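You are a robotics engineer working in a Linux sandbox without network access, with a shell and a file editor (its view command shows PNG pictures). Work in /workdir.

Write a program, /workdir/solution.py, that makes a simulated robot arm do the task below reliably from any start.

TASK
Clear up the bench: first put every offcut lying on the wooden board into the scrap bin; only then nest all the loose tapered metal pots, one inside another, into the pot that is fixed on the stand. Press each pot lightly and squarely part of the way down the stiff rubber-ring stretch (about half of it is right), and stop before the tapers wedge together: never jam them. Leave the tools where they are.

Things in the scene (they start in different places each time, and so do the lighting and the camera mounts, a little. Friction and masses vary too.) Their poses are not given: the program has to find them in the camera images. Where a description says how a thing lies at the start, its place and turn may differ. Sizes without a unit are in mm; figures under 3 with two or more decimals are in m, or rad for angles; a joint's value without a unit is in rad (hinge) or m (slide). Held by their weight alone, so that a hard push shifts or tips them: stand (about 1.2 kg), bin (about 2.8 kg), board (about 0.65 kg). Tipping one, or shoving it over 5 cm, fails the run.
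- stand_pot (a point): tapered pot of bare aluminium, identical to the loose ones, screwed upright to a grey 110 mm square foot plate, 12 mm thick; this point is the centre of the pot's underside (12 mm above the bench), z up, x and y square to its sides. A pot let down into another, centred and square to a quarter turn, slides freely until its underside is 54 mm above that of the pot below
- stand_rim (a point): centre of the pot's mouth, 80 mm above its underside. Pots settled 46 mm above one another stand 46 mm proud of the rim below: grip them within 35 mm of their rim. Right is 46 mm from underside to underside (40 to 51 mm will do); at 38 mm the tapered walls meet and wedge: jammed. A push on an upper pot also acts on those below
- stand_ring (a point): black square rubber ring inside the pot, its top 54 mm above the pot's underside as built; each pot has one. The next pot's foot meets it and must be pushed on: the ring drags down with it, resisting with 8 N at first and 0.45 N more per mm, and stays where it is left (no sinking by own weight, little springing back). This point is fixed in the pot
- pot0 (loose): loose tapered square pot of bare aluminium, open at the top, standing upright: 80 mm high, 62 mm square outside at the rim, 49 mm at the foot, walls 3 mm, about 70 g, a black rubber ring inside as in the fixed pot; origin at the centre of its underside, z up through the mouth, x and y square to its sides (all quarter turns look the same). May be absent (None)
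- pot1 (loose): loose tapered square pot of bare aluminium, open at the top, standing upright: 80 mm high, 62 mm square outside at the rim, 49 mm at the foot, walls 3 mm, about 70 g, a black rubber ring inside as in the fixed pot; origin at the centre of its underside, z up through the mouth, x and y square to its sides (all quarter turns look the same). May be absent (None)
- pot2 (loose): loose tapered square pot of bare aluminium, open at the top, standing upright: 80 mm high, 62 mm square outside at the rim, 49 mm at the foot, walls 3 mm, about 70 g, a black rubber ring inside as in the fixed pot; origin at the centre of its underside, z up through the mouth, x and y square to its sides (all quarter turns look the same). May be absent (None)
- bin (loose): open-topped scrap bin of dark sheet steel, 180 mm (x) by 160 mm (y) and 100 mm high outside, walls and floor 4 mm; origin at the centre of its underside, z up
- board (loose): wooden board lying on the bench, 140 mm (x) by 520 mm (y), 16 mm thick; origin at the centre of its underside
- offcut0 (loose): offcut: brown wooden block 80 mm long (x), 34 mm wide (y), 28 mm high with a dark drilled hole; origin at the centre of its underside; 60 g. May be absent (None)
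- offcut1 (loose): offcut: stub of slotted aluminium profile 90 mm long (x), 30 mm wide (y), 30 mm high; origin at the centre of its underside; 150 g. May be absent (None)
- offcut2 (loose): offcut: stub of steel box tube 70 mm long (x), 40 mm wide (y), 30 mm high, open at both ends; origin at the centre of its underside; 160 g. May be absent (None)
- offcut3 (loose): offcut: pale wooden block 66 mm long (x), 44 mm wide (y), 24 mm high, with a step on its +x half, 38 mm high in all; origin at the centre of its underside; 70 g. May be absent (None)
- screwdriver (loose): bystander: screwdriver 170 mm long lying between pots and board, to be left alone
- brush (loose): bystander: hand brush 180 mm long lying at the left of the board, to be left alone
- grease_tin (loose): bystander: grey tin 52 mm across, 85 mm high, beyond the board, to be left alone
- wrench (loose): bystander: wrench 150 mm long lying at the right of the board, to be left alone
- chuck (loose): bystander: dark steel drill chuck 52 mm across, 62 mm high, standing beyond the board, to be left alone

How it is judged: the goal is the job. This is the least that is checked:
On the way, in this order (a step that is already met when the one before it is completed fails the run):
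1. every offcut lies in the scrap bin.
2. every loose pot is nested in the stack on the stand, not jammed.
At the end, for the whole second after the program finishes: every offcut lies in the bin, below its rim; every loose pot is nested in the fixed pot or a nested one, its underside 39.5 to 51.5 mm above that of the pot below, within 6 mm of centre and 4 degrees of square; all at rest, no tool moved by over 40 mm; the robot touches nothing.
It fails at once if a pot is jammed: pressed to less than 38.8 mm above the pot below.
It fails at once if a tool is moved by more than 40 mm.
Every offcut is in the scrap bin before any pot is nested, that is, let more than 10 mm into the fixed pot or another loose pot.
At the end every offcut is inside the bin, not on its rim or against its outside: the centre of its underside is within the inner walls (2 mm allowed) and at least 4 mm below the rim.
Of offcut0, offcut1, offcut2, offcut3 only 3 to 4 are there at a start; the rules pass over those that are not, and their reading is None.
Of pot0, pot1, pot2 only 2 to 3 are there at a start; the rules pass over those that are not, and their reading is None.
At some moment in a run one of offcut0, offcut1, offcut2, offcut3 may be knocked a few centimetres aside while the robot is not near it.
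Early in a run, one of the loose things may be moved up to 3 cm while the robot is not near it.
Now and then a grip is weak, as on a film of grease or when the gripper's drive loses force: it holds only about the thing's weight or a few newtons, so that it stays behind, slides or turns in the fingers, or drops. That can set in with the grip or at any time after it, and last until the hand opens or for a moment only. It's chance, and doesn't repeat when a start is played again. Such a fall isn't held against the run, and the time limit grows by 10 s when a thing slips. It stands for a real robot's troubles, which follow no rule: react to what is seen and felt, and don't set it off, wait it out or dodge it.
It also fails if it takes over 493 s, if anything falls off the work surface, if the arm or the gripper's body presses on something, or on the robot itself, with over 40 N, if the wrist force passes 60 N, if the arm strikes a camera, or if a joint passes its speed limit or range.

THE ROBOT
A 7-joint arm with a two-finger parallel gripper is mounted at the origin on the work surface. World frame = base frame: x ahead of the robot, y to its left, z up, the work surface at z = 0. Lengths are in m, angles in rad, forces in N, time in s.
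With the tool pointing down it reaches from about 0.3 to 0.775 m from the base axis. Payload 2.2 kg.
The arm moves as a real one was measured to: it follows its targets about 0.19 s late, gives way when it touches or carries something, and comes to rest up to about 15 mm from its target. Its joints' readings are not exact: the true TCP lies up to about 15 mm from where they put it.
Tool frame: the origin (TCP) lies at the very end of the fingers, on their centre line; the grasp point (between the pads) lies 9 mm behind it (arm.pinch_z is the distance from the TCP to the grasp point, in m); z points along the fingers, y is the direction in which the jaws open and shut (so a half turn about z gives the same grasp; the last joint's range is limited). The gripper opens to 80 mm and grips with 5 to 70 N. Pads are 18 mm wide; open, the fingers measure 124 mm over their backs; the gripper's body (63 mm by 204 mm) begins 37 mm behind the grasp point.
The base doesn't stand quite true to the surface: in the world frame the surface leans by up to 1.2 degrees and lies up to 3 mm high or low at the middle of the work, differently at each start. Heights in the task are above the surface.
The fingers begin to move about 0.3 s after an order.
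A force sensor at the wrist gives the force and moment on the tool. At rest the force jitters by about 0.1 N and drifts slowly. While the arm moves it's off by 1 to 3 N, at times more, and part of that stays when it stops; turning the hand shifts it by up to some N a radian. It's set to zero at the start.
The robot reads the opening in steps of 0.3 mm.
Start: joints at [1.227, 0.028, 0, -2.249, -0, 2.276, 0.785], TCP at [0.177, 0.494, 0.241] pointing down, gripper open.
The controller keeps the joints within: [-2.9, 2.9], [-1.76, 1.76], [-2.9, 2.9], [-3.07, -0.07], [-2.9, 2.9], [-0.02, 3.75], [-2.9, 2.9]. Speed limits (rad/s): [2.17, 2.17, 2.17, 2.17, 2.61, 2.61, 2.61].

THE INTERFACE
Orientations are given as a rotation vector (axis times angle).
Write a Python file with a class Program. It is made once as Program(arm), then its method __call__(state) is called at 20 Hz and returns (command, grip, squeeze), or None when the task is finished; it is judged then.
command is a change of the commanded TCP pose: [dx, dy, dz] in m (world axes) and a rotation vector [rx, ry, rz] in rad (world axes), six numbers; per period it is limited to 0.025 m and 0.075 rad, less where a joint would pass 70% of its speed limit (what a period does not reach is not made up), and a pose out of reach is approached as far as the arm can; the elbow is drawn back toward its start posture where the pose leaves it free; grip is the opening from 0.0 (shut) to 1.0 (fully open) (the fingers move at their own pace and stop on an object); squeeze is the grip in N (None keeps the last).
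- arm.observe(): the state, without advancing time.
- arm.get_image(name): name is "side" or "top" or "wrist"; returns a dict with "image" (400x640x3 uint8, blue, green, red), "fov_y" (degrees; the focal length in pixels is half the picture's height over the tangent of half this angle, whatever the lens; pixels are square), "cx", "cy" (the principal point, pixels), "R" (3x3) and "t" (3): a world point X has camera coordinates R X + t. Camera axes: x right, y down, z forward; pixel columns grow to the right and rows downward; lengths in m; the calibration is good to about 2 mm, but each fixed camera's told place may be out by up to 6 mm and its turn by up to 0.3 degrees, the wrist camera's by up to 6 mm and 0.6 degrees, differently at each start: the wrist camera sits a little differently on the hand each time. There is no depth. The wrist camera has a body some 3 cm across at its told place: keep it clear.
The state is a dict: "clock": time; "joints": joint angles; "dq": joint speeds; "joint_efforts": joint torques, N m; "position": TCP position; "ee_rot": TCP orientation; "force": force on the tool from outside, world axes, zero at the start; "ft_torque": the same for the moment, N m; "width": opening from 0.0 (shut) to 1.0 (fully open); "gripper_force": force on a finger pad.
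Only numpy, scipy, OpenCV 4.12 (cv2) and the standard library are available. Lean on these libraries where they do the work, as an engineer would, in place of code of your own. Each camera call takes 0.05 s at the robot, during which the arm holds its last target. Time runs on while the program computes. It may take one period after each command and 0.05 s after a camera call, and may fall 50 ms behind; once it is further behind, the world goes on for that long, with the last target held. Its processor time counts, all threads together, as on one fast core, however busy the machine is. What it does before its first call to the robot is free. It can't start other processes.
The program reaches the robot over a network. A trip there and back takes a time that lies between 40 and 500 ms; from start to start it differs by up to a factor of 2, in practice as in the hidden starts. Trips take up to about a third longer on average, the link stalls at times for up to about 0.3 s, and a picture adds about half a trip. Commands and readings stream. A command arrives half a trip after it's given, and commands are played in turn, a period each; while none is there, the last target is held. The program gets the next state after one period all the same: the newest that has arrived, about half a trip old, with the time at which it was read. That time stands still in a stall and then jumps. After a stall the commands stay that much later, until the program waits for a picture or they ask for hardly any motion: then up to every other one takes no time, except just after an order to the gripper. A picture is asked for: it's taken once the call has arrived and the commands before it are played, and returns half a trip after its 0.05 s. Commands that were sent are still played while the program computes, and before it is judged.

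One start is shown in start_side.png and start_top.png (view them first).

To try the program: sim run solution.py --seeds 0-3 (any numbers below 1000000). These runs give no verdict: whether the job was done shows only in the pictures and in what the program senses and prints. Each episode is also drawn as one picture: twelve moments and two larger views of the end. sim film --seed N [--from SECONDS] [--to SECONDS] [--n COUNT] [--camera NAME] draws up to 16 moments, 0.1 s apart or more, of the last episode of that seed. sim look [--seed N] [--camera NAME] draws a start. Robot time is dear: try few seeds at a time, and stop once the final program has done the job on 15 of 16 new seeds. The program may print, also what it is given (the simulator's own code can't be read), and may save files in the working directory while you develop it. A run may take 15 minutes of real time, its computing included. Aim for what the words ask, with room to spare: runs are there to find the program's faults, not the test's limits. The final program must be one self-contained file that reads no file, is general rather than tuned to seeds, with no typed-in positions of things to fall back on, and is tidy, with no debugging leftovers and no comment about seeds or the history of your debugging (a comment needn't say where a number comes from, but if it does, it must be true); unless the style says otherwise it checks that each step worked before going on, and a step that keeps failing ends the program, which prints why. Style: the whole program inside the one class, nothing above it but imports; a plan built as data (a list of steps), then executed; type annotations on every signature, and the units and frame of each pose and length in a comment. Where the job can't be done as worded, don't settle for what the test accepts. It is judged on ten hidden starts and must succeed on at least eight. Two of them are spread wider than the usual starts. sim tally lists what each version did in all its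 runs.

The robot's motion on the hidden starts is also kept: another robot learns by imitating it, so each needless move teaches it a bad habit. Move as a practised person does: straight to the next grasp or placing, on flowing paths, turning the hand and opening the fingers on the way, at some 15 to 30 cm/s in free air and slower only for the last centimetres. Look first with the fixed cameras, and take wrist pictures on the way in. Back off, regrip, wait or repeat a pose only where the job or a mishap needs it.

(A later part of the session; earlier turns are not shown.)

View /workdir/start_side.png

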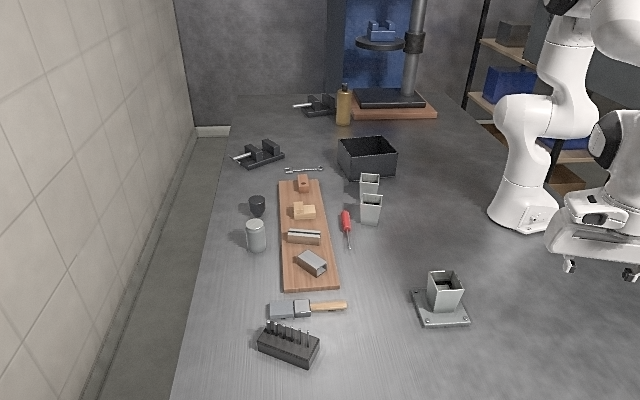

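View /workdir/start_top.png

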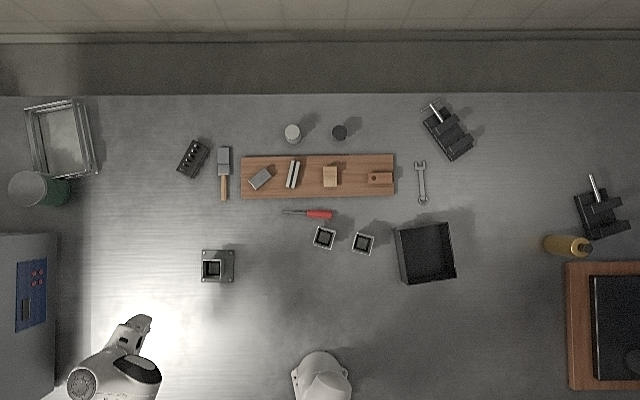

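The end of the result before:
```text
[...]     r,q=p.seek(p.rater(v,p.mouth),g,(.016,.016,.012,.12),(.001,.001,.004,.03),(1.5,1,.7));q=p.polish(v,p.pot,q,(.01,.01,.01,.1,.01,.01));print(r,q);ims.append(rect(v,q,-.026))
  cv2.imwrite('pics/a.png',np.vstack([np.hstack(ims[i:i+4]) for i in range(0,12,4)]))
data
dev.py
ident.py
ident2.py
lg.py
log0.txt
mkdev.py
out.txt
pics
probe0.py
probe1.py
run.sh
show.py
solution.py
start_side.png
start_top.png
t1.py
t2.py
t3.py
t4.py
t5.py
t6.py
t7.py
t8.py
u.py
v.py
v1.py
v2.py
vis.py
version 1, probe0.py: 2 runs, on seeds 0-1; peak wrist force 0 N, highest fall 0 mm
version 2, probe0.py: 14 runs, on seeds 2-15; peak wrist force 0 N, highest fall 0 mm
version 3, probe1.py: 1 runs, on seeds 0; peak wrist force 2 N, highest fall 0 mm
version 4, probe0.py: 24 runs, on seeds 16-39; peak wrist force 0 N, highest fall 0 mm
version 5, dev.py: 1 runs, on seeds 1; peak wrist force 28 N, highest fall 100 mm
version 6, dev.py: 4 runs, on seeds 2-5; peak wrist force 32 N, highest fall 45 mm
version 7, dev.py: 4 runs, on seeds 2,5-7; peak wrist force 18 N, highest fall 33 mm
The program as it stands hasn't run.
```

```bash
cd /workdir && cat -n solution.py | sed -n 630,710p
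```

```bash
cd /workdir && cat -n solution.py | sed -n 900,1100p; cat u.py t6.py
```

```bash
cd /workdir && cat out.txt | grep -v "cmd" | cut -c1-170
```

```text
   630	                cost = spacing * len(path) + 0.003 / radius + 30 * np.maximum(needed - room, 0).max()
   631	                if cost < best[0]:
   632	                    best = cost, arch
   633	                if (room >= needed).all():
   634	                    break
   635	            if radius == 0.2 and (room >= needed).all():
   636	                break
   637	        for move in self.follow(best[1], slow):
   638	            if opening is not None and np.linalg.norm(self.aim[:3] - start[:3]) > 0.06:
   639	                self.opening = opening
   640	            yield move
   641	        self.opening = self.opening if opening is None else opening
   642	
   643	    def follow(self, poses: np.ndarray, slow: float = 0.0, arrive: float = 0.0) -> Iterator[np.ndarray]:
   644	        """Move the hand along poses (n, 6), creeping over the last `slow`, m, and ending at speed `arrive`, m/s."""
   645	        path, spacing = self.resample(np.vstack([self.aim, poses]), 0.002)
   646	        along = spacing * np.arange(len(path))
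   647	        bend = np.linalg.norm(np.gradient(np.gradient(path[:, :3], axis=0), axis=0), axis=1) / spacing ** 2
   648	        stretch = np.sqrt(np.clip((0.8 - np.linalg.norm(path[:, :2], axis=1)) / 0.14, 0.15, 1))   # the elbow races near full reach
   649	        limit = np.minimum(self.CRUISE * stretch, np.sqrt(1.5 * self.ACCELERATION / (bend + 1e-6)))
   650	        limit[along > along[-1] - slow] = np.minimum(limit[along > along[-1] - slow], 0.06)
   651	        limit[[0, -1]] = 0, arrive
   652	        speed = np.sqrt((limit ** 2 + 2 * self.ACCELERATION * np.abs(along[:, None] - along)).min(1))
   653	        times = np.r_[0, np.cumsum(2 * spacing / (speed[1:] + speed[:-1]))]
   654	        for time in np.linspace(0, times[-1], int(times[-1] / self.PERIOD) + 2)[1:]:
   655	            self.aim = np.array([np.interp(time, times, column) for column in path.T])
   656	            yield self.command()
   657	
   658	    # ------------------------------------------------------------------ geometry
   659	
   660	    @staticmethod
   661	    def frame(pose: np.ndarray) -> np.ndarray:
   662	        """4x4 transform, m, of a pose."""
   663	        out = np.eye(4)
   664	        out[:3, :3] = cv2.Rodrigues(np.array([pose[4], pose[5], 0.0]))[0] @ cv2.Rodrigues(np.array([0.0, 0.0, pose[3]]))[0]
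   665	        out[:3, 3] = pose[:3]
   666	        return out
   667	
   668	    @classmethod
   669	    def pose_of(cls, transform: np.ndarray, near: float) -> np.ndarray:
   670	        """Pose of a 4x4 transform, m, with its yaw within half a turn of `near`, rad."""
   671	        up = transform[:3, 2]
   672	        tilt = np.array([-up[1], up[0], 0.0]) / np.sinc(np.arccos(np.clip(up[2], -1, 1)) / np.pi)
   673	        level = cv2.Rodrigues(-tilt)[0] @ transform[:3, 0]
   674	        return np.r_[transform[:3, 3], cls.nearest(np.arctan2(level[1], level[0]), near, 2 * np.pi), tilt[:2]]
   675	
   676	    @staticmethod
   677	    def nearest(angle: float, near: float, turn: float) -> float:
   678	        """The angle, give or take multiples of `turn`, that is closest to `near`; all in rad."""
   679	        return angle + turn * round((near - angle) / turn)
   680	
   681	    @classmethod
   682	    def put(cls, pose: np.ndarray, points: np.ndarray) -> np.ndarray:
   683	        """Points (..., 3), m, of a thing's own frame in the frame in which its pose is given."""
   684	        transform = cls.frame(pose)
   685	        return points @ transform[:3, :3].T + transform[:3, 3]
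   686	
   687	    @staticmethod
   688	    def raised(pose: np.ndarray, height: float) -> np.ndarray:
   689	        """The same pose, higher by `height`, m."""
   690	        return pose + [0, 0, height, 0, 0, 0]
   691	
   692	    @staticmethod
   693	    def loop(half_x: float, half_y: float, z: float, x: float = 0.0) -> np.ndarray:
   694	        """Corners, m, counter-clockwise, of a level rectangle centred at (x, 0, z)."""
   695	        return np.array([[x + half_x, -half_y, z], [x + half_x, half_y, z],
   696	                         [x - half_x, half_y, z], [x - half_x, -half_y, z]])
   697	
   698	    @staticmethod
   699	    def outline(corners: np.ndarray, sign: int = 0) -> list[tuple]:
   700	        """Edges of a level polygon, m, that is seen from above."""
   701	        up = np.array([0.0, 0.0, 1.0])
   702	        return [(a, b, sign, up, up) for a, b in zip(corners, np.roll(corners, -1, 0))]
   703	
   704	    @staticmethod
   705	    def walls(top: np.ndarray, foot: np.ndarray) -> list[tuple]:
   706	        """Upright and bottom edges of the walls between two loops, m."""
   707	        normals = np.cross(np.roll(foot, -1, 0) - foot, top - foot)
   708	        normals /= np.linalg.norm(normals, axis=1, keepdims=True)
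   709	        return [edge for i in range(4) for edge in ((top[i], foot[i], 0, normals[i], normals[i - 1]),
   710	                                                    (foot[i], foot[(i + 1) % 4], 0, normals[i], normals[i]))]
```

```text
   900	    # ------------------------------------------------------------------ the fixed cameras
   901	
   902	    def picture(self, camera: str) -> Program.View:
   903	        """Take a picture: a fixed camera's is in the world frame, the wrist camera's in the arm frame."""
   904	        before = self.arm.observe()["clock"]
   905	        shot = self.arm.get_image(camera)
   906	        self.state = self.arm.observe()
   907	        if before > 0.2:                                                 # a picture takes a trip and a half
   908	            self.trip = min(self.trip, (self.state["clock"] - before - self.PERIOD) / 1.5)
   909	        to_camera = np.vstack([np.c_[shot["R"], shot["t"]], [0, 0, 0, 1]])
   910	        return self.View(shot, self.remount @ to_camera if camera == "wrist" else to_camera)
   911	
   912	    @staticmethod
   913	    def spread(places: np.ndarray, z: float, turn: float, step: float = np.pi / 12) -> np.ndarray:
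   914	        """Poses (n, 6) at each of the places (x, y) and height z, m, yawed in steps up to `turn`, rad."""
   915	        yaws = np.arange(0, max(turn, step) - 1e-6, step)
   916	        poses = np.zeros((len(places), len(yaws), 6))
   917	        poses[..., :2], poses[..., 2], poses[..., 3] = places[:, None, :2], z, yaws
   918	        return poses.reshape(-1, 6)
   919	
   920	    def bench(self, step: float) -> np.ndarray:
   921	        """Places (n, 2), m, world frame, a step apart, over the part of the bench that the arm can serve."""
   922	        places = self.lattice(np.zeros(6), (0.82, 0.82), (step, step))[:, :2]
   923	        radius = np.linalg.norm(places, axis=1)
   924	        return places[(radius > 0.27) & (radius < 0.82) & (places[:, 0] > 0.15)]
   925	
   926	    @staticmethod
   927	    def strongest(view: Program.View, layer: np.ndarray, places: np.ndarray, z: float, count: int) -> np.ndarray:
   928	        """Those `count` of the places (x, y) at height z, m, world frame, where a layer of a picture is highest."""
   929	        values = view.sample(layer, view.project(np.c_[places[:, :2], np.full(len(places), z)]))[:, 0]
   930	        return places[np.argsort(-values)[:count]]
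   931	
   932	    def confirm(self, rate: Callable[[np.ndarray, float], np.ndarray], pose: np.ndarray) -> float:
   933	        """The side camera's rating of a pose from the top camera; the two disagree by a centimetre or two."""
   934	        return self.seek(rate, pose, (0.016, 0.024, 0, 0), (0.004, 0.004, 0, 0.1), (1.0, 0.7))[0]
   935	
   936	    def find_board(self, top: Program.View) -> Program.Thing:
   937	        """The board: a wood-coloured patch of the right size."""
   938	        wood = cv2.morphologyEx((top.tone[..., 1] > 0.18).astype(np.uint8), cv2.MORPH_OPEN, np.ones((3, 3)))
   939	        found = []
   940	        for contour in cv2.findContours(wood, cv2.RETR_EXTERNAL, cv2.CHAIN_APPROX_SIMPLE)[0]:
   941	            rays = np.c_[contour[:, 0], np.ones(len(contour))] @ np.linalg.inv(top.matrix[:, :3]).T
   942	            patch = (top.eye + rays * ((self.board_shape.size[2] - top.eye[2]) / rays[:, 2:]))[:, :2]
   943	            centre, sides, angle = cv2.minAreaRect(patch.astype(np.float32))
   944	            if 0.4 < max(sides) < 0.75 and 0.1 < min(sides) < 0.3 and np.hypot(*centre) < 0.85:
   945	                guess = np.r_[centre, 0, np.radians(angle) + np.pi / 2 * (sides[0] > sides[1]), 0, 0]
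   946	                found.append(self.seek(self.rater(top, self.board_shape), guess, (0.04, 0.056, 0, 0.2),
   947	                                       (0.008, 0.008, 0, 0.04), (2.0, 1.0, 0.7)))
   948	        if not found:
   949	            raise self.Mishap("the board is not to be seen")
   950	        rating, pose = max(found, key=lambda pair: pair[0])
   951	        return self.Thing("board", self.board_shape, pose, rating)
   952	
   953	    def find_bin(self, top: Program.View, side: Program.View) -> Program.Thing:
   954	        """The bin; the side camera settles which way round the nearly square box stands."""
   955	        rate = self.rater(top, self.bin_shape)
   956	        rough = self.climb(rate, self.spread(self.bench(0.02), 0, np.pi / 2), (0.02, 0.02, 0, 0.26), (3.0, 2.0))[1]
   957	        both = [self.seek(rate, rough + [0, 0, 0, turn, 0, 0], (0.02, 0.02, 0, 0.1), (0.004, 0.004, 0, 0.05), (1.0, 0.7))
   958	                for turn in (0, np.pi / 2)]
   959	        rating, pose = max(both, key=lambda pair: pair[0] + self.confirm(self.rater(side, self.bin_shape), pair[1]))
   960	        if rating < 0.4:
   961	            raise self.Mishap("the bin is not to be seen")
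   962	        return self.Thing("bin", self.bin_shape, pose, rating)
   963	
   964	    def find_tools(self, top: Program.View, side: Program.View) -> list[Program.Thing]:
   965	        """The pale tin and the dark chuck beyond the board, the only tools tall enough to be in the hand's way."""
   966	        places = self.lattice(np.r_[self.board.pose[:2] + [0.2, 0], 0, 0, 0, 0], (0.16, 0.24), (0.005, 0.005))
   967	        places = places[~self.over(self.board, places, 0.025)]
   968	        tools = []
   969	        for name, shape in self.tool_shapes.items():
   970	            found = self.peaks(self.rater(top, shape), places, (0.005, 0.005), (1.0, 0.7), 3, 0.03)
   971	            rating, pose = max(found, key=lambda pair: pair[0] + self.confirm(self.rater(side, shape), pair[1]))
   972	            tools.append(self.Thing(name, shape, pose, rating))
   973	        return tools
   974	
   975	    def over(self, thing: Program.Thing, places: np.ndarray, margin: float) -> np.ndarray:
   976	        """Which of the places (..., 2 or more), m, world frame, lie within a thing's outline widened by a margin."""
   977	        inside = (places[..., :2] - thing.pose[:2]) @ self.frame(thing.pose)[:2, :2]
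   978	        return (np.abs(inside) < np.array(thing.shape.size[:2]) / 2 + margin).all(-1)
   979	
   980	    def pot_candidates(self, top: Program.View) -> list[tuple[float, np.ndarray]]:
   981	        """Ratings and world poses of what looks like a pot's mouth, sought where there are thin dark lines."""
   982	        lines = cv2.blur(cv2.morphologyEx(top.tone[..., 0], cv2.MORPH_BLACKHAT, np.ones((7, 7))), (13, 13))
   983	        places = self.bench(0.005)
   984	        places = places[~self.over(self.bin, places, 0.015) & ~self.over(self.board, places, 0.0)]
   985	        poses = self.spread(self.strongest(top, lines, places, 0.06, 5000), self.POT_HEIGHT, np.pi / 2)
   986	        return self.peaks(self.rater(top, self.pot_from_top), poses, (0.005, 0.005, 0, 0.26), (1.0, 0.7, 0.5), 7, 0.055)
   987	
   988	    def find_pots(self, top: Program.View, side: Program.View) -> tuple[Program.Thing, list[Program.Thing]]:
   989	        """The pot on the stand, told by its foot plate, and the loose pots."""
   990	        candidates = self.pot_candidates(top)
   991	
   992	        def on_plate(pose: np.ndarray) -> np.ndarray:
   993	            return np.r_[top.eye + (pose[:3] - top.eye) * (1 - 0.012 / (top.eye[2] - pose[2])), pose[3:]]
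   994	
   995	        def as_stand(pair: tuple[float, np.ndarray]) -> float:
   996	            plate = self.seek(self.rater(top, self.stand_from_top), on_plate(pair[1]), (0.006, 0.006, 0, 0.1),
   997	                              (0.003, 0.003, 0, 0.05), (0.7, 0.7))[0]
   998	            return 0.5 * pair[0] + plate + self.confirm(self.rater(side, self.stand_from_side), on_plate(pair[1]))
   999	
  1000	        rating, pose = max(candidates, key=as_stand)
  1001	        stand = self.Thing("stack", self.mouth, on_plate(pose), rating)
  1002	        loose = [(rating + 0.5 * self.confirm(self.rater(side, self.pot_from_side), pose), rating, pose)
  1003	                 for rating, pose in candidates if np.linalg.norm(pose[:2] - stand.pose[:2]) > 0.07]
  1004	        loose = sorted(loose, key=lambda entry: -entry[0])[:3]
  1005	        return stand, [self.Thing(f"pot {i + 1}", self.pot, pose, rating)
  1006	                       for i, (total, rating, pose) in enumerate(loose) if total > 0.62]
  1007	
  1008	    def offcut_rater(self, view: Program.View, name: str, shape: Program.Shape,
  1009	                     ground: float = -np.inf) -> Callable[[np.ndarray, float], np.ndarray]:
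  1010	        """Edge match, marked down where the top is not the offcut's colour, or wood darker than `ground` (a shadow)."""
  1011	        spots = self.loop(0.3 * shape.size[0], 0.3 * shape.size[1], 0) @ [1, 1j, 0]
  1012	
  1013	        def rate(poses: np.ndarray, blur: float) -> np.ndarray:
  1014	            turned = spots * np.exp(1j * poses[:, 3:4])
  1015	            points = poses[:, None, :3] + np.stack([turned.real, turned.imag, np.full(turned.shape, shape.size[2])], -1)
  1016	            light, warmth = view.sample(view.tone, view.project(points)).T
  1017	            if "block" in name:
  1018	                lit = (light.sum(0) - light.min(0)) / 3 - ground
  1019	                colour = np.clip((warmth.min(0) - 0.1) / 0.1, 0, 1) * np.clip(1.3 + lit / 0.3, 0, 1)
  1020	            else:
  1021	                colour = np.clip((0.3 - warmth.max(0)) / 0.1, 0, 1)
  1022	            scores = np.zeros(len(poses))
  1023	            if colour.max() > 0.5:
  1024	                scores[colour > 0.5] = self.match(view, shape, poses[colour > 0.5], blur)
  1025	            return scores * colour
  1026	
  1027	        return rate
  1028	
  1029	    def find_offcuts(self, top: Program.View, side: Program.View | None, names: list[str]) -> list[Program.Thing]:
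  1030	        """Those of the named offcuts that lie on the board; the best matches claim their places first."""
  1031	        height = self.board_shape.size[2]
  1032	        places = self.put(self.board.pose, self.lattice(np.zeros(6), (0.06, 0.25), (0.003, 0.003))[:, :3] + [0, 0, height])
  1033	        ground = float(np.median(top.sample(top.tone, top.project(places))[:, 0]))
  1034	        busy = cv2.blur(np.abs(top.slope(1.0)).sum(-1), (15, 15))
  1035	        light = cv2.GaussianBlur(top.tone[..., 0], (0, 0), 0.6)
  1036	        ring = cv2.circle(np.zeros((9, 9), np.uint8), (4, 4), 4, 1)
  1037	        holes = (cv2.erode(light, ring) - cv2.blur(light, (3, 3))) * (cv2.erode(top.tone[..., 1], ring) > 0.15)
  1038	        candidates = []
  1039	        for name in names:
  1040	            shape = self.offcut_shapes[name]
  1041	            if name == "drilled block":                                  # sought around its hole
  1042	                poses = self.spread(self.strongest(top, holes, places, height + shape.size[2], 40), height, shape.turn, 0.13)
  1043	                poses[:, :2] -= self.HOLE * np.c_[np.cos(poses[:, 3]), np.sin(poses[:, 3])]
  1044	            else:
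  1045	                poses = self.spread(self.strongest(top, busy, places[::2], height + shape.size[2], 1500), height, shape.turn)
  1046	            rate = self.offcut_rater(top, name, shape, ground + 0.2 * (name == "stepped block"))
  1047	            for rating, pose in self.peaks(rate, poses, (0.004, 0.004, 0, 0.2), (1.0, 0.7, 0.5), 3, 0.04):
  1048	                total = rating + 0.5 * (self.confirm(self.offcut_rater(side, name, shape), pose) if side else 0.25)
  1049	                if name == "drilled block":
  1050	                    hole = top.project(self.put(pose, np.array([[self.HOLE, 0, shape.size[2]]])))
  1051	                    total += float(np.clip(top.sample(cv2.dilate(holes, None), hole).item() - 0.1, -0.2, 0.2))
  1052	                candidates.append((total, self.Thing(name, shape, pose, rating)))
  1053	        found: list[Program.Thing] = []
  1054	        for total, thing in sorted(candidates, key=lambda pair: -pair[0]):
  1055	            if total > 0.68 and all(thing.name != other.name and not self.over(other, thing.pose, 0.025) for other in found):
  1056	                found.append(thing)
  1057	        return found
import pickle,cv2,numpy as np
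from scipy.spatial.transform import Rotation as Rot
def load(f): return pickle.load(open(f,'rb'))
def K(c):
    f=200/np.tan(np.radians(c['fov_y'])/2); return np.array([[f,0,c['cx']],[0,f,c['cy']],[0,0,1]])
def back(c,uv,z):
    d=c['R'].T@np.linalg.solve(K(c),[uv[0],uv[1],1]); o=-c['R'].T@c['t']; return o+d*(z-o[2])/d[2]
def proj(c,X):
    p=(np.asarray(X)@c['R'].T+c['t'])@K(c).T; return p[...,:2]/p[...,2:]
from u import *
import time,sys
from solution import Program as P
np.set_printoptions(suppress=True,precision=2,linewidth=200)
def T(c):
    M=np.eye(4);M[:3,:3]=c['R'];M[:3,3]=c['t'];return M
p=P.__new__(P);p.build_shapes()
def draw(im,v,sh,pose,k=1,col=(0,255,0)):
    eye=np.linalg.inv(p.frame(pose))[:3]@np.r_[v.eye,1]; w=p.facing(sh,eye[None])[0]
    for e,s in zip(v.project(p.put(pose,sh.edges)),w):
        if s>0: cv2.line(im,*[tuple((((q+.5)*k-.5)*16).astype(int).tolist()) for q in e],col,1,cv2.LINE_AA,4)
if __name__=='__main__':
  ims=[];cv2.setNumThreads(1)
  for i in range(40):
    d=load(f'data/s{i}.pkl');v=P.View(d['top'],T(d['top']));sd=P.View(d['side'],T(d['side']));ts=[time.time()]
    im=cv2.resize(d['top']['image'],None,fx=2,fy=2,interpolation=cv2.INTER_CUBIC)
    p.board=p.find_board(v);b=p.bin=p.find_bin(v,sd);tins=p.find_tools(v,sd);ts.append(time.time())
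    st,pots=p.find_pots(v,sd);ts.append(time.time())
    off=p.find_offcuts(v,sd,list(p.offcut_shapes));ts.append(time.time())
    for t in [p.board,b]+tins: draw(im,v,t.shape,t.pose,2)
    for t in pots: draw(im,v,p.mouth,t.pose,2,(0,255,255))
    draw(im,v,p.stand_from_side,st.pose,2,(255,0,255))
    for t in off: draw(im,v,t.shape,t.pose,2,(255,0,0) if t.rating>.8 else (0,0,255))
    print(i,np.array([t.rating for t in pots]),[(t.name[:4],round(t.rating,2)) for t in off],np.diff(ts),'r %.2f'%max(np.hypot(*t.pose[:2]) for t in off),'stand %.2f'%np.hypot(*st.pose[:2]))
    ims.append(im[200:600,320:1000])
  for k in range(3): cv2.imwrite(f'pics/m{k}.png',np.vstack([np.hstack((ims+ims)[i:i+3]) for i in range(k*15,k*15+15,3)]))
```

```text
seed 2: ran (107.8 s, 2.72 s of it while the program computed)
  peaks (forces smoothed over 0.04 s; joint_speed as a share of its limit): {'wrist_N': 18.41, 'joint_speed': 0.48}
  printed:
    Found 3 loose pots and the drilled block, profile, tube.
      1.7 s  done: survey the bench
    sight drilled block 0.59 [  4.4 -10.9   6.6   0.3 -23.5  -3. ]
    binsight 0.51 [-0.006 -0.013 -0.001  0.015  0.     0.   ]
     10.8 s  done: bin the drilled block
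    sight profile 0.62 [-2.8  0.1 -2.1  8.  -5.1 -3. ]
     18.8 s  done: bin the profile
    sight tube 0.61 [ -3.2  -4.4  -1.1 -12.5  -2.9  -3.3]
     24.8 s  done: bin the tube
    refresh stack 0.44 0.46 [-2.  1.  0.  0.  0.  0.]
    refresh pot 1 0.5 0.68 [-29. -28.   0. 450.   0.   0.]
    refresh pot 2 0.65 0.71 [  -1.    0.    0. -100.    0.    0.]
    refresh pot 3 0.66 0.68 [0. 0. 0. 0. 0. 0.]
     25.3 s  done: check that the board is clear
    sight pot 3 0.54 [  3.8  10.7   2.  -10.8  13.6   4.3]
    held 0.49 [ 3.5  0.  28.   4.2 20.8 12.4] 28.0
    seat 0.42 [  6.7  -3.5   4.3 -21.7  -1.3  -0.4]
    gate 40 [-1.212  1.44   4.556]
    pressed: ring 56.0 now 49.6 push 14.9
    held 0.51 [ 1.2 -0.8 24.6  4.2 22.4 13. ] 28.0
    pot 3 stands 44.1 mm above the pot below.
     40.7 s  done: nest pot 3
    sight pot 2 0.55 [-0.2 -5.3 -4.  14.3 -2.5  1.4]
    held 0.54 [  0.2   0.3  22.8   4.9 -13.1   9.8] 23.4
    seat 0.42 [ -4.5  -1.1  10.4 -20.    0.1  -0.3]
    gate 41 [-1.399 -1.093  2.758]
     52.7 s  nest pot 2: its foot caught on the way in
    held 0.52 [ 0.2  0.3 22.7  3.7 -9.4  6.1] 23.4
    seat 0.47 [  6.   -2.9 -15.8  -0.7  -0.    0. ]
    gate 34 [-1.59   1.107  8.469]
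     56.7 s  nest pot 2: its foot caught on the way in
    held 0.53 [  0.2   0.3  22.8   3.7 -10.6  11.3] 23.4
    seat 0.44 [  0.8  -2.3 -11.2   5.5  -0.   -0.2]
    gate 46 [ 1.321 -1.68  14.824]
     61.6 s  nest pot 2: its foot caught on the way in
    held 0.51 [  0.2   0.3  22.9   4.3 -11.7  14.7] 23.4
    seat 0.4 [ -5.4  -2.  -13.8   0.3  -0.1  -0.6]
     62.5 s  nest pot 2: the stack is not where it was
    held 0.52 [  0.2   0.3  22.8   4.  -11.8  13.6] 23.4
    seat 0.58 [-0.   3.4 -3.6 -5.  -3.6 -0.1]
    gate 85 [-1.489 -0.493  3.378]
    pressed: ring 57.0 now 50.7 push 14.9
    held 0.59 [ 0.1  0.3 22.8 -0.8 -7.7 17.8] 23.4
    pot 2 stands 47.5 mm above the pot below.
     74.6 s  done: nest pot 2
    sight pot 1 0.26 [  21.8   22.1  -16.7 -140.6   -2.3   -1.2]
    sight pot 1 0.6 [  26.1   27.2   -4.  -454.9   -0.1   -1.6]
    held 0.52 [  3.    0.3  24.6   1.4 -12.9   1.5] 24.9
    seat 0.42 [  3.4  -7.5 -21.6 -14.2   0.   -0.3]
     91.3 s  nest pot 1: the arm does not settle over the stack
    held 0.48 [  3.1   0.3  24.6   2.7 -12.8  19.6] 24.9
    seat 0.37 [-3.2  0.3 -0.5  2.4 -0.  -0.2]
     92.3 s  nest pot 1: the stack is not where it was
    held 0.51 [ 3.2  0.1 24.6  8.8 -7.   9.1] 24.9
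    seat 0.51 [ 1.5 -3.3 -7.2 -1.8 -2.8 -0.2]
    gate 52 [-1.435  0.93   3.618]
    pressed: ring 56.6 now 50.2 push 13.7
    held 0.56 [ 2.9  0.1 24.3  0.5 15.8 12.4] 24.9
    pot 1 stands 47.2 mm above the pot below.
    102.4 s  done: nest pot 1
    103.2 s  done: withdraw
    END 103.2
    INSPECT spacing top->down [49.418 41.003 52.024] ratings [0.512 0.501 0.341 0.27 ] top [  0.803  -2.249   0.92   -5.808  23.911 -18.998]
    LOG data/run_1799221852313554176.pkl
seed 5: ran (100.52 s, 2.26 s of it while the program computed)
  peaks (forces smoothed over 0.04 s; joint_speed as a share of its limit): {'wrist_N': 13.32, 'joint_speed': 0.56}
  printed:
    Found 3 loose pots and the profile, tube, drilled block.
      1.6 s  done: survey the bench
    sight drilled block 0.53 [ 7.4 -7.4  6.2 15.9 -4.4 -1.2]
    binsight 0.48 [ 0.011 -0.007  0.008  0.075  0.     0.   ]
      9.6 s  done: bin the drilled block
    sight tube 0.71 [ -0.8  -2.7   1.5   0.2 -22.1   9.4]
     16.2 s  done: bin the tube
    sight profile 0.76 [-0.8 -0.3 -3.   0.5  0.6 -9.9]
     24.0 s  done: bin the profile
    refresh stack 0.77 0.77 [0. 0. 0. 0. 0. 0.]
    refresh pot 1 0.72 0.74 [0. 0. 0. 0. 0. 0.]
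    refresh pot 2 0.79 0.8 [ 1.  0.  0. 50.  0.  0.]
    refresh pot 3 0.66 0.67 [-2.  0.  0.  0.  0.  0.]
     24.5 s  done: check that the board is clear
    sight pot 1 0.66 [ -2.8   4.   -2.5  20.   -7.3 -21.1]
    held 0.55 [-0.8  0.  23.   1.  13.6 -1.6] 23.4
    seat 0.64 [ -4.   -8.5  -3.5 -35.3  -1.2  -1. ]
    gate 57 [-1.198 -0.397  3.945]
    pressed: ring 53.8 now 47.5 push 13.3
    held 0.52 [-0.9 -0.  23.  -3.9 21.5  0.3] 23.4
    pot 1 stands 46.9 mm above the pot below.
     40.9 s  done: nest pot 1
    sight pot 3 0.64 [   1.3    0.5    1.8 -127.8   -1.   -14.9]
    held 0.55 [ -1.6   0.   22.6   2.1  15.  -12.9] 23.4
    seat 0.48 [-2.  -0.7 -9.9  0.8  0.3  0.1]
    gate 72 [-1.375  0.394  8.065]
     52.9 s  nest pot 3: its foot caught on the way in
    held 0.57 [-1.3  0.1 23.   3.   7.6 49. ] 23.4
    seat 0.4 [ -6.2   2.9 -10.7  -0.8   0.5  -0.1]
    gate 21 [1.535 1.686 8.06 ]
     57.3 s  nest pot 3: its foot caught on the way in
    held 0.54 [-1.3  0.1 23.1  3.3  7.3 39. ] 23.4
    seat 0.42 [ 2.9  8.4 -1.7  4.7  0.   0. ]
    gate 48 [ 0.372 -1.534  4.019]
     62.8 s  nest pot 3: its foot caught on the way in
    held 0.55 [-1.4  0.1 23.   2.2 10.1 31.6] 23.4
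    seat 0.4 [ 0.9 -1.4 27.9 -2.  -0.1  0.1]
     63.8 s  nest pot 3: the stack is not where it was
    held 0.55 [-1.3  0.1 23.   2.  11.5 42.1] 23.4
    seat 0.63 [-7.8  9.5 -3.6 -8.1 -2.4 -1. ]
    gate 54 [-1.625 -0.386  3.571]
    pressed: ring 54.8 now 48.4 push 12.3
    held 0.55 [-1.1  0.1 23.1  4.4  4.8 43.8] 23.4
    pot 3 stands 46.8 mm above the pot below.
     73.3 s  done: nest pot 3
    sight pot 2 0.67 [ -0.1   0.6   2.8 -26.6   3.4 -14.9]
    held 0.52 [ -2.4   0.2  15.3  -1.3  23.4 -14.2] 20.3
    seat 0.44 [-0.   2.1 -9.7 -8.7  0.3 -0.1]
    gate 16 [-0.545 -1.071 10.982]
     84.7 s  nest pot 2: its foot caught on the way in
    held 0.53 [ -2.3   0.2  15.4   0.1  15.4 -12.6] 20.3
    seat 0.38 [-3.1 -3.7 15.1  0.4 -0.   0.3]
     85.7 s  nest pot 2: the stack is not where it was
    held 0.51 [ -2.4   0.2  15.2  -2.1  23.4 -13.1] 20.3
    seat 0.66 [ -2.5  -2.4  -3.2 -10.   -6.2  -2. ]
    gate 50 [-1.354 -0.54   3.161]
    pressed: ring 53.8 now 47.4 push 11.1
    held 0.55 [ -2.2   0.2  15.3  -1.7  22.5 -14.4] 20.3
    pot 2 stands 47.0 mm above the pot below.
     95.2 s  done: nest pot 2
     96.0 s  done: withdraw
    END 96.0
    INSPECT spacing top->down [59.744 50.8   50.401] ratings [0.582 0.319 0.256 0.327] top [-1.959 -0.547 -1.587 -8.748 -2.059  9.011]
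    LOG data/run_1799221814649892829.pkl
seed 6: ran (126.91 s, 2.98 s of it while the program computed)
  peaks (forces smoothed over 0.04 s; joint_speed as a share of its limit): {'wrist_N': 15.64, 'joint_speed': 0.41}
  printed:
    Found 3 loose pots and the profile, stepped block, drilled block, tube.
      2.5 s  done: survey the bench
    sight profile 0.77 [  7.3  -8.3   6.2 -10.5 -47.1 -10.2]
    binsight 0.51 [ 0.015 -0.005  0.012  0.     0.     0.   ]
     11.6 s  done: bin the profile
    sight stepped block 0.74 [ -1.3   3.1   1.7  11.4  -7.7 -18.7]
     20.4 s  done: bin the stepped block
    sight tube 0.75 [-1.2 -0.6  1.6 20.4 -5.1 -7.1]
     29.3 s  done: bin the tube
    sight drilled block 0.25 [  23.5   19.7  -10.9 -139.8   -5.4    0.1]
    sight drilled block 0.59 [ 12.   54.8  -4.5 160.5  -7.5  12.2]
     39.3 s  done: bin the drilled block
    refresh stack 0.67 0.67 [0. 0. 0. 0. 0. 0.]
    refresh pot 1 0.59 0.62 [0. 0. 0. 0. 0. 0.]
    refresh pot 2 0.64 0.61 [   0.    1.    0. -100.    0.    0.]
    refresh pot 3 0.62 0.61 [-1.  0.  0.  0.  0.  0.]
     40.1 s  done: check that the board is clear
    sight pot 1 0.63 [-2.2  1.8 -1.1  4.7  0.3  5. ]
    held 0.49 [ 2.   0.2 23.3 12.8 -9.8  4.4] 23.4
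    seat 0.58 [ -6.2  -2.9  -0.2 -10.7   0.8   0.8]
    gate 21 [-1.606  0.476 13.342]
     50.9 s  nest pot 1: its foot caught on the way in
    held 0.48 [  2.1   0.2  23.4  13.4 -12.1   6. ] 23.4
    seat 0.35 [-0.7  0.5 -1.5 -9.9  0.  -0. ]
     52.3 s  nest pot 1: the stack is not where it was
    held 0.51 [ 2.   0.2 23.3 13.3 -9.2  3.7] 23.4
    seat 0.67 [ -7.1  -3.4  -1.2 -12.7   0.3   1.2]
    gate 49 [-1.674  0.431  5.143]
    pressed: ring 55.9 now 49.4 push 13.8
    held 0.51 [  2.5   0.3  23.3  17.8 -16.6   5.5] 23.4
    pot 1 stands 46.3 mm above the pot below.
     62.4 s  done: nest pot 1
    sight pot 3 0.6 [ 2.9 -0.3  0.3 37.1 -0.6 -1.6]
    held 0.45 [ 4.5 -0.  22.7 10.7 -6.8  0.8] 21.8
    seat 0.48 [ -2.6   5.9  -5.3 -11.5   0.    0.1]
    gate 29 [1.126 0.305 8.875]
     73.7 s  nest pot 3: its foot caught on the way in
    held 0.47 [ 4.5  0.  22.7 10.9 -7.9  1. ] 21.8
    seat 0.44 [-2.4 -2.8 -8.7  5.9 -0.2  0.3]
    gate 20 [-1.137  0.421 14.442]
     77.0 s  nest pot 3: its foot caught on the way in
    held 0.47 [ 4.5  0.  22.7 10.7 -8.1  1.8] 21.8
    seat 0.39 [-1.  -2.  -3.7 -9.8  0.2  0.3]
     78.2 s  nest pot 3: the stack is not where it was
    held 0.44 [ 4.5 -0.  22.7 10.2 -5.7  2.5] 21.8
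    seat 0.54 [ -6.3  -0.6  -2.9 -10.6   0.7   0.6]
    gate 62 [-1.337  0.768  3.587]
    pressed: ring 56.9 now 50.4 push 11.6
    held 0.48 [  4.9   0.2  22.7  14.8 -25.8   4.7] 23.4
    pot 3 stands 46.8 mm above the pot below.
     88.8 s  done: nest pot 3
    sight pot 2 0.64 [  3.9   0.8  -0.1 -43.9   2.4  -5.1]
    held 0.45 [-2.   0.1 23.  -2.7  4.4 -5.3] 23.4
    seat 0.52 [ -4.1  -0.5 -10.3  -7.    0.2   0.4]
    gate 66 [-0.427  1.514  9.557]
    103.0 s  nest pot 2: its foot caught on the way in
    held 0.45 [-2.   0.1 23.1 -1.2  3.7 -3.6] 23.4
    seat 0.46 [-0.5  4.8 -9.1  1.9 -0.4  0.8]
    gate 26 [ 0.709 -0.212  7.579]
    108.4 s  nest pot 2: its foot caught on the way in
    held 0.46 [-2.   0.1 23.1 -1.8  4.5 -4.6] 23.4
    seat 0.39 [ -4.    4.8 -15.5 -15.4   0.1   0.1]
    109.8 s  nest pot 2: the stack is not where it was
    held 0.45 [-2.   0.1 23.1 -3.3  5.  -2.6] 23.4
    seat 0.62 [ -6.5  -1.5  -8.9 -11.5   0.7  -0.3]
    gate 60 [-1.309  0.77   3.478]
    pressed: ring 57.0 now 50.7 push 13.3
    held 0.45 [-1.6  0.2 23.  -0.5  1.  -1.9] 23.4
    pot 2 stands 46.7 mm above the pot below.
    120.5 s  done: nest pot 2
    121.3 s  done: withdraw
    END 121.3
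    INSPECT spacing top->down [53.678 48.314 52.017] ratings [0.461 0.307 0.27  0.335] top [ -5.077  -0.604  -7.358   1.582 -20.622  26.487]
    LOG data/run_1799221894120703906.pkl
seed 7: ran (76.08 s, 1.5 s of it while the program computed)
  peaks (forces smoothed over 0.04 s; joint_speed as a share of its limit): {'wrist_N': 14.11, 'joint_speed': 0.44}
  printed:
    Found 2 loose pots and the profile, stepped block, tube, drilled block.
      1.7 s  done: survey the bench
    sight drilled block 0.52 [  8.2  -3.7  10.9 -26.2  20.5  -7.4]
    binsight 0.46 [-0.002 -0.008 -0.001  0.     0.     0.   ]
     10.3 s  done: bin the drilled block
    sight profile 0.73 [ -1.8  -3.9  -6.2  15.8 -19.9   0.8]
     18.5 s  done: bin the profile
    sight stepped block 0.58 [ -0.1  -1.4   1.8   0.1 -12.5  -6.4]
     26.1 s  done: bin the stepped block
    sight tube 0.67 [ -1.   -0.4  -0.4  48.5 -18.1 -20.8]
     32.7 s  done: bin the tube
    refresh stack 0.48 0.5 [  0.   1.   0. -50.   0.   0.]
    refresh pot 1 0.73 0.68 [  0.  -2.   0. 150.   0.   0.]
    refresh pot 2 0.7 0.7 [0. 1. 0. 0. 0. 0.]
     33.1 s  done: check that the board is clear
    sight pot 2 0.58 [ 2.6  5.8  0.7 14.5  0.9 -4.9]
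    held 0.52 [  4.4   0.1  22.4  -1.5 -37.3   8.2] 21.8
    seat 0.6 [  6.2  -2.1   6.7 -12.4  -2.2  -0.7]
    gate 35 [-1.611  0.549  3.575]
    pressed: ring 55.6 now 49.2 push 12.5
    held 0.61 [  4.4   0.1  22.6   1.4 -45.3  17.9] 21.8
    pot 2 stands 46.3 mm above the pot below.
     47.6 s  done: nest pot 2
    sight pot 1 0.63 [ -3.5  -2.6  -3.4 -93.9  -0.4 -24.3]
    held 0.59 [ 5.7 -0.1 30.2  1.9  6.9 26.7] 31.1
    seat 0.5 [  0.7  -6.2 -10.4 -15.   -0.4  -0.8]
     61.7 s  nest pot 1: the arm does not settle over the stack
    held 0.59 [ 5.7 -0.1 30.3  2.1  5.7 27.2] 31.1
    seat 0.49 [-1.5  3.6  8.4 -1.4 -2.1 -0.3]
    gate 43 [-1.476  0.646  4.699]
    pressed: ring 54.6 now 48.3 push 12.3
    held 0.55 [ 5.3 -0.  30.4  3.8  2.1 29. ] 31.1
    pot 1 stands 47.5 mm above the pot below.
     70.7 s  done: nest pot 1
     71.5 s  done: withdraw
    END 71.5
    INSPECT spacing top->down [48.396 60.647] ratings [0.502 0.527 0.482] top [ -0.128  -7.376  -6.271 -13.148 -18.956 -14.425]
    LOG data/run_1799221764215056139.pkl
seed 2 drawn, picture: /workdir/pics/film_50_2.png
seed 5 drawn, picture: /workdir/pics/film_50_5.png
seed 6 drawn, picture: /workdir/pics/film_50_6.png
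seed 7 drawn, picture: /workdir/pics/film_50_7.png
4 run
```

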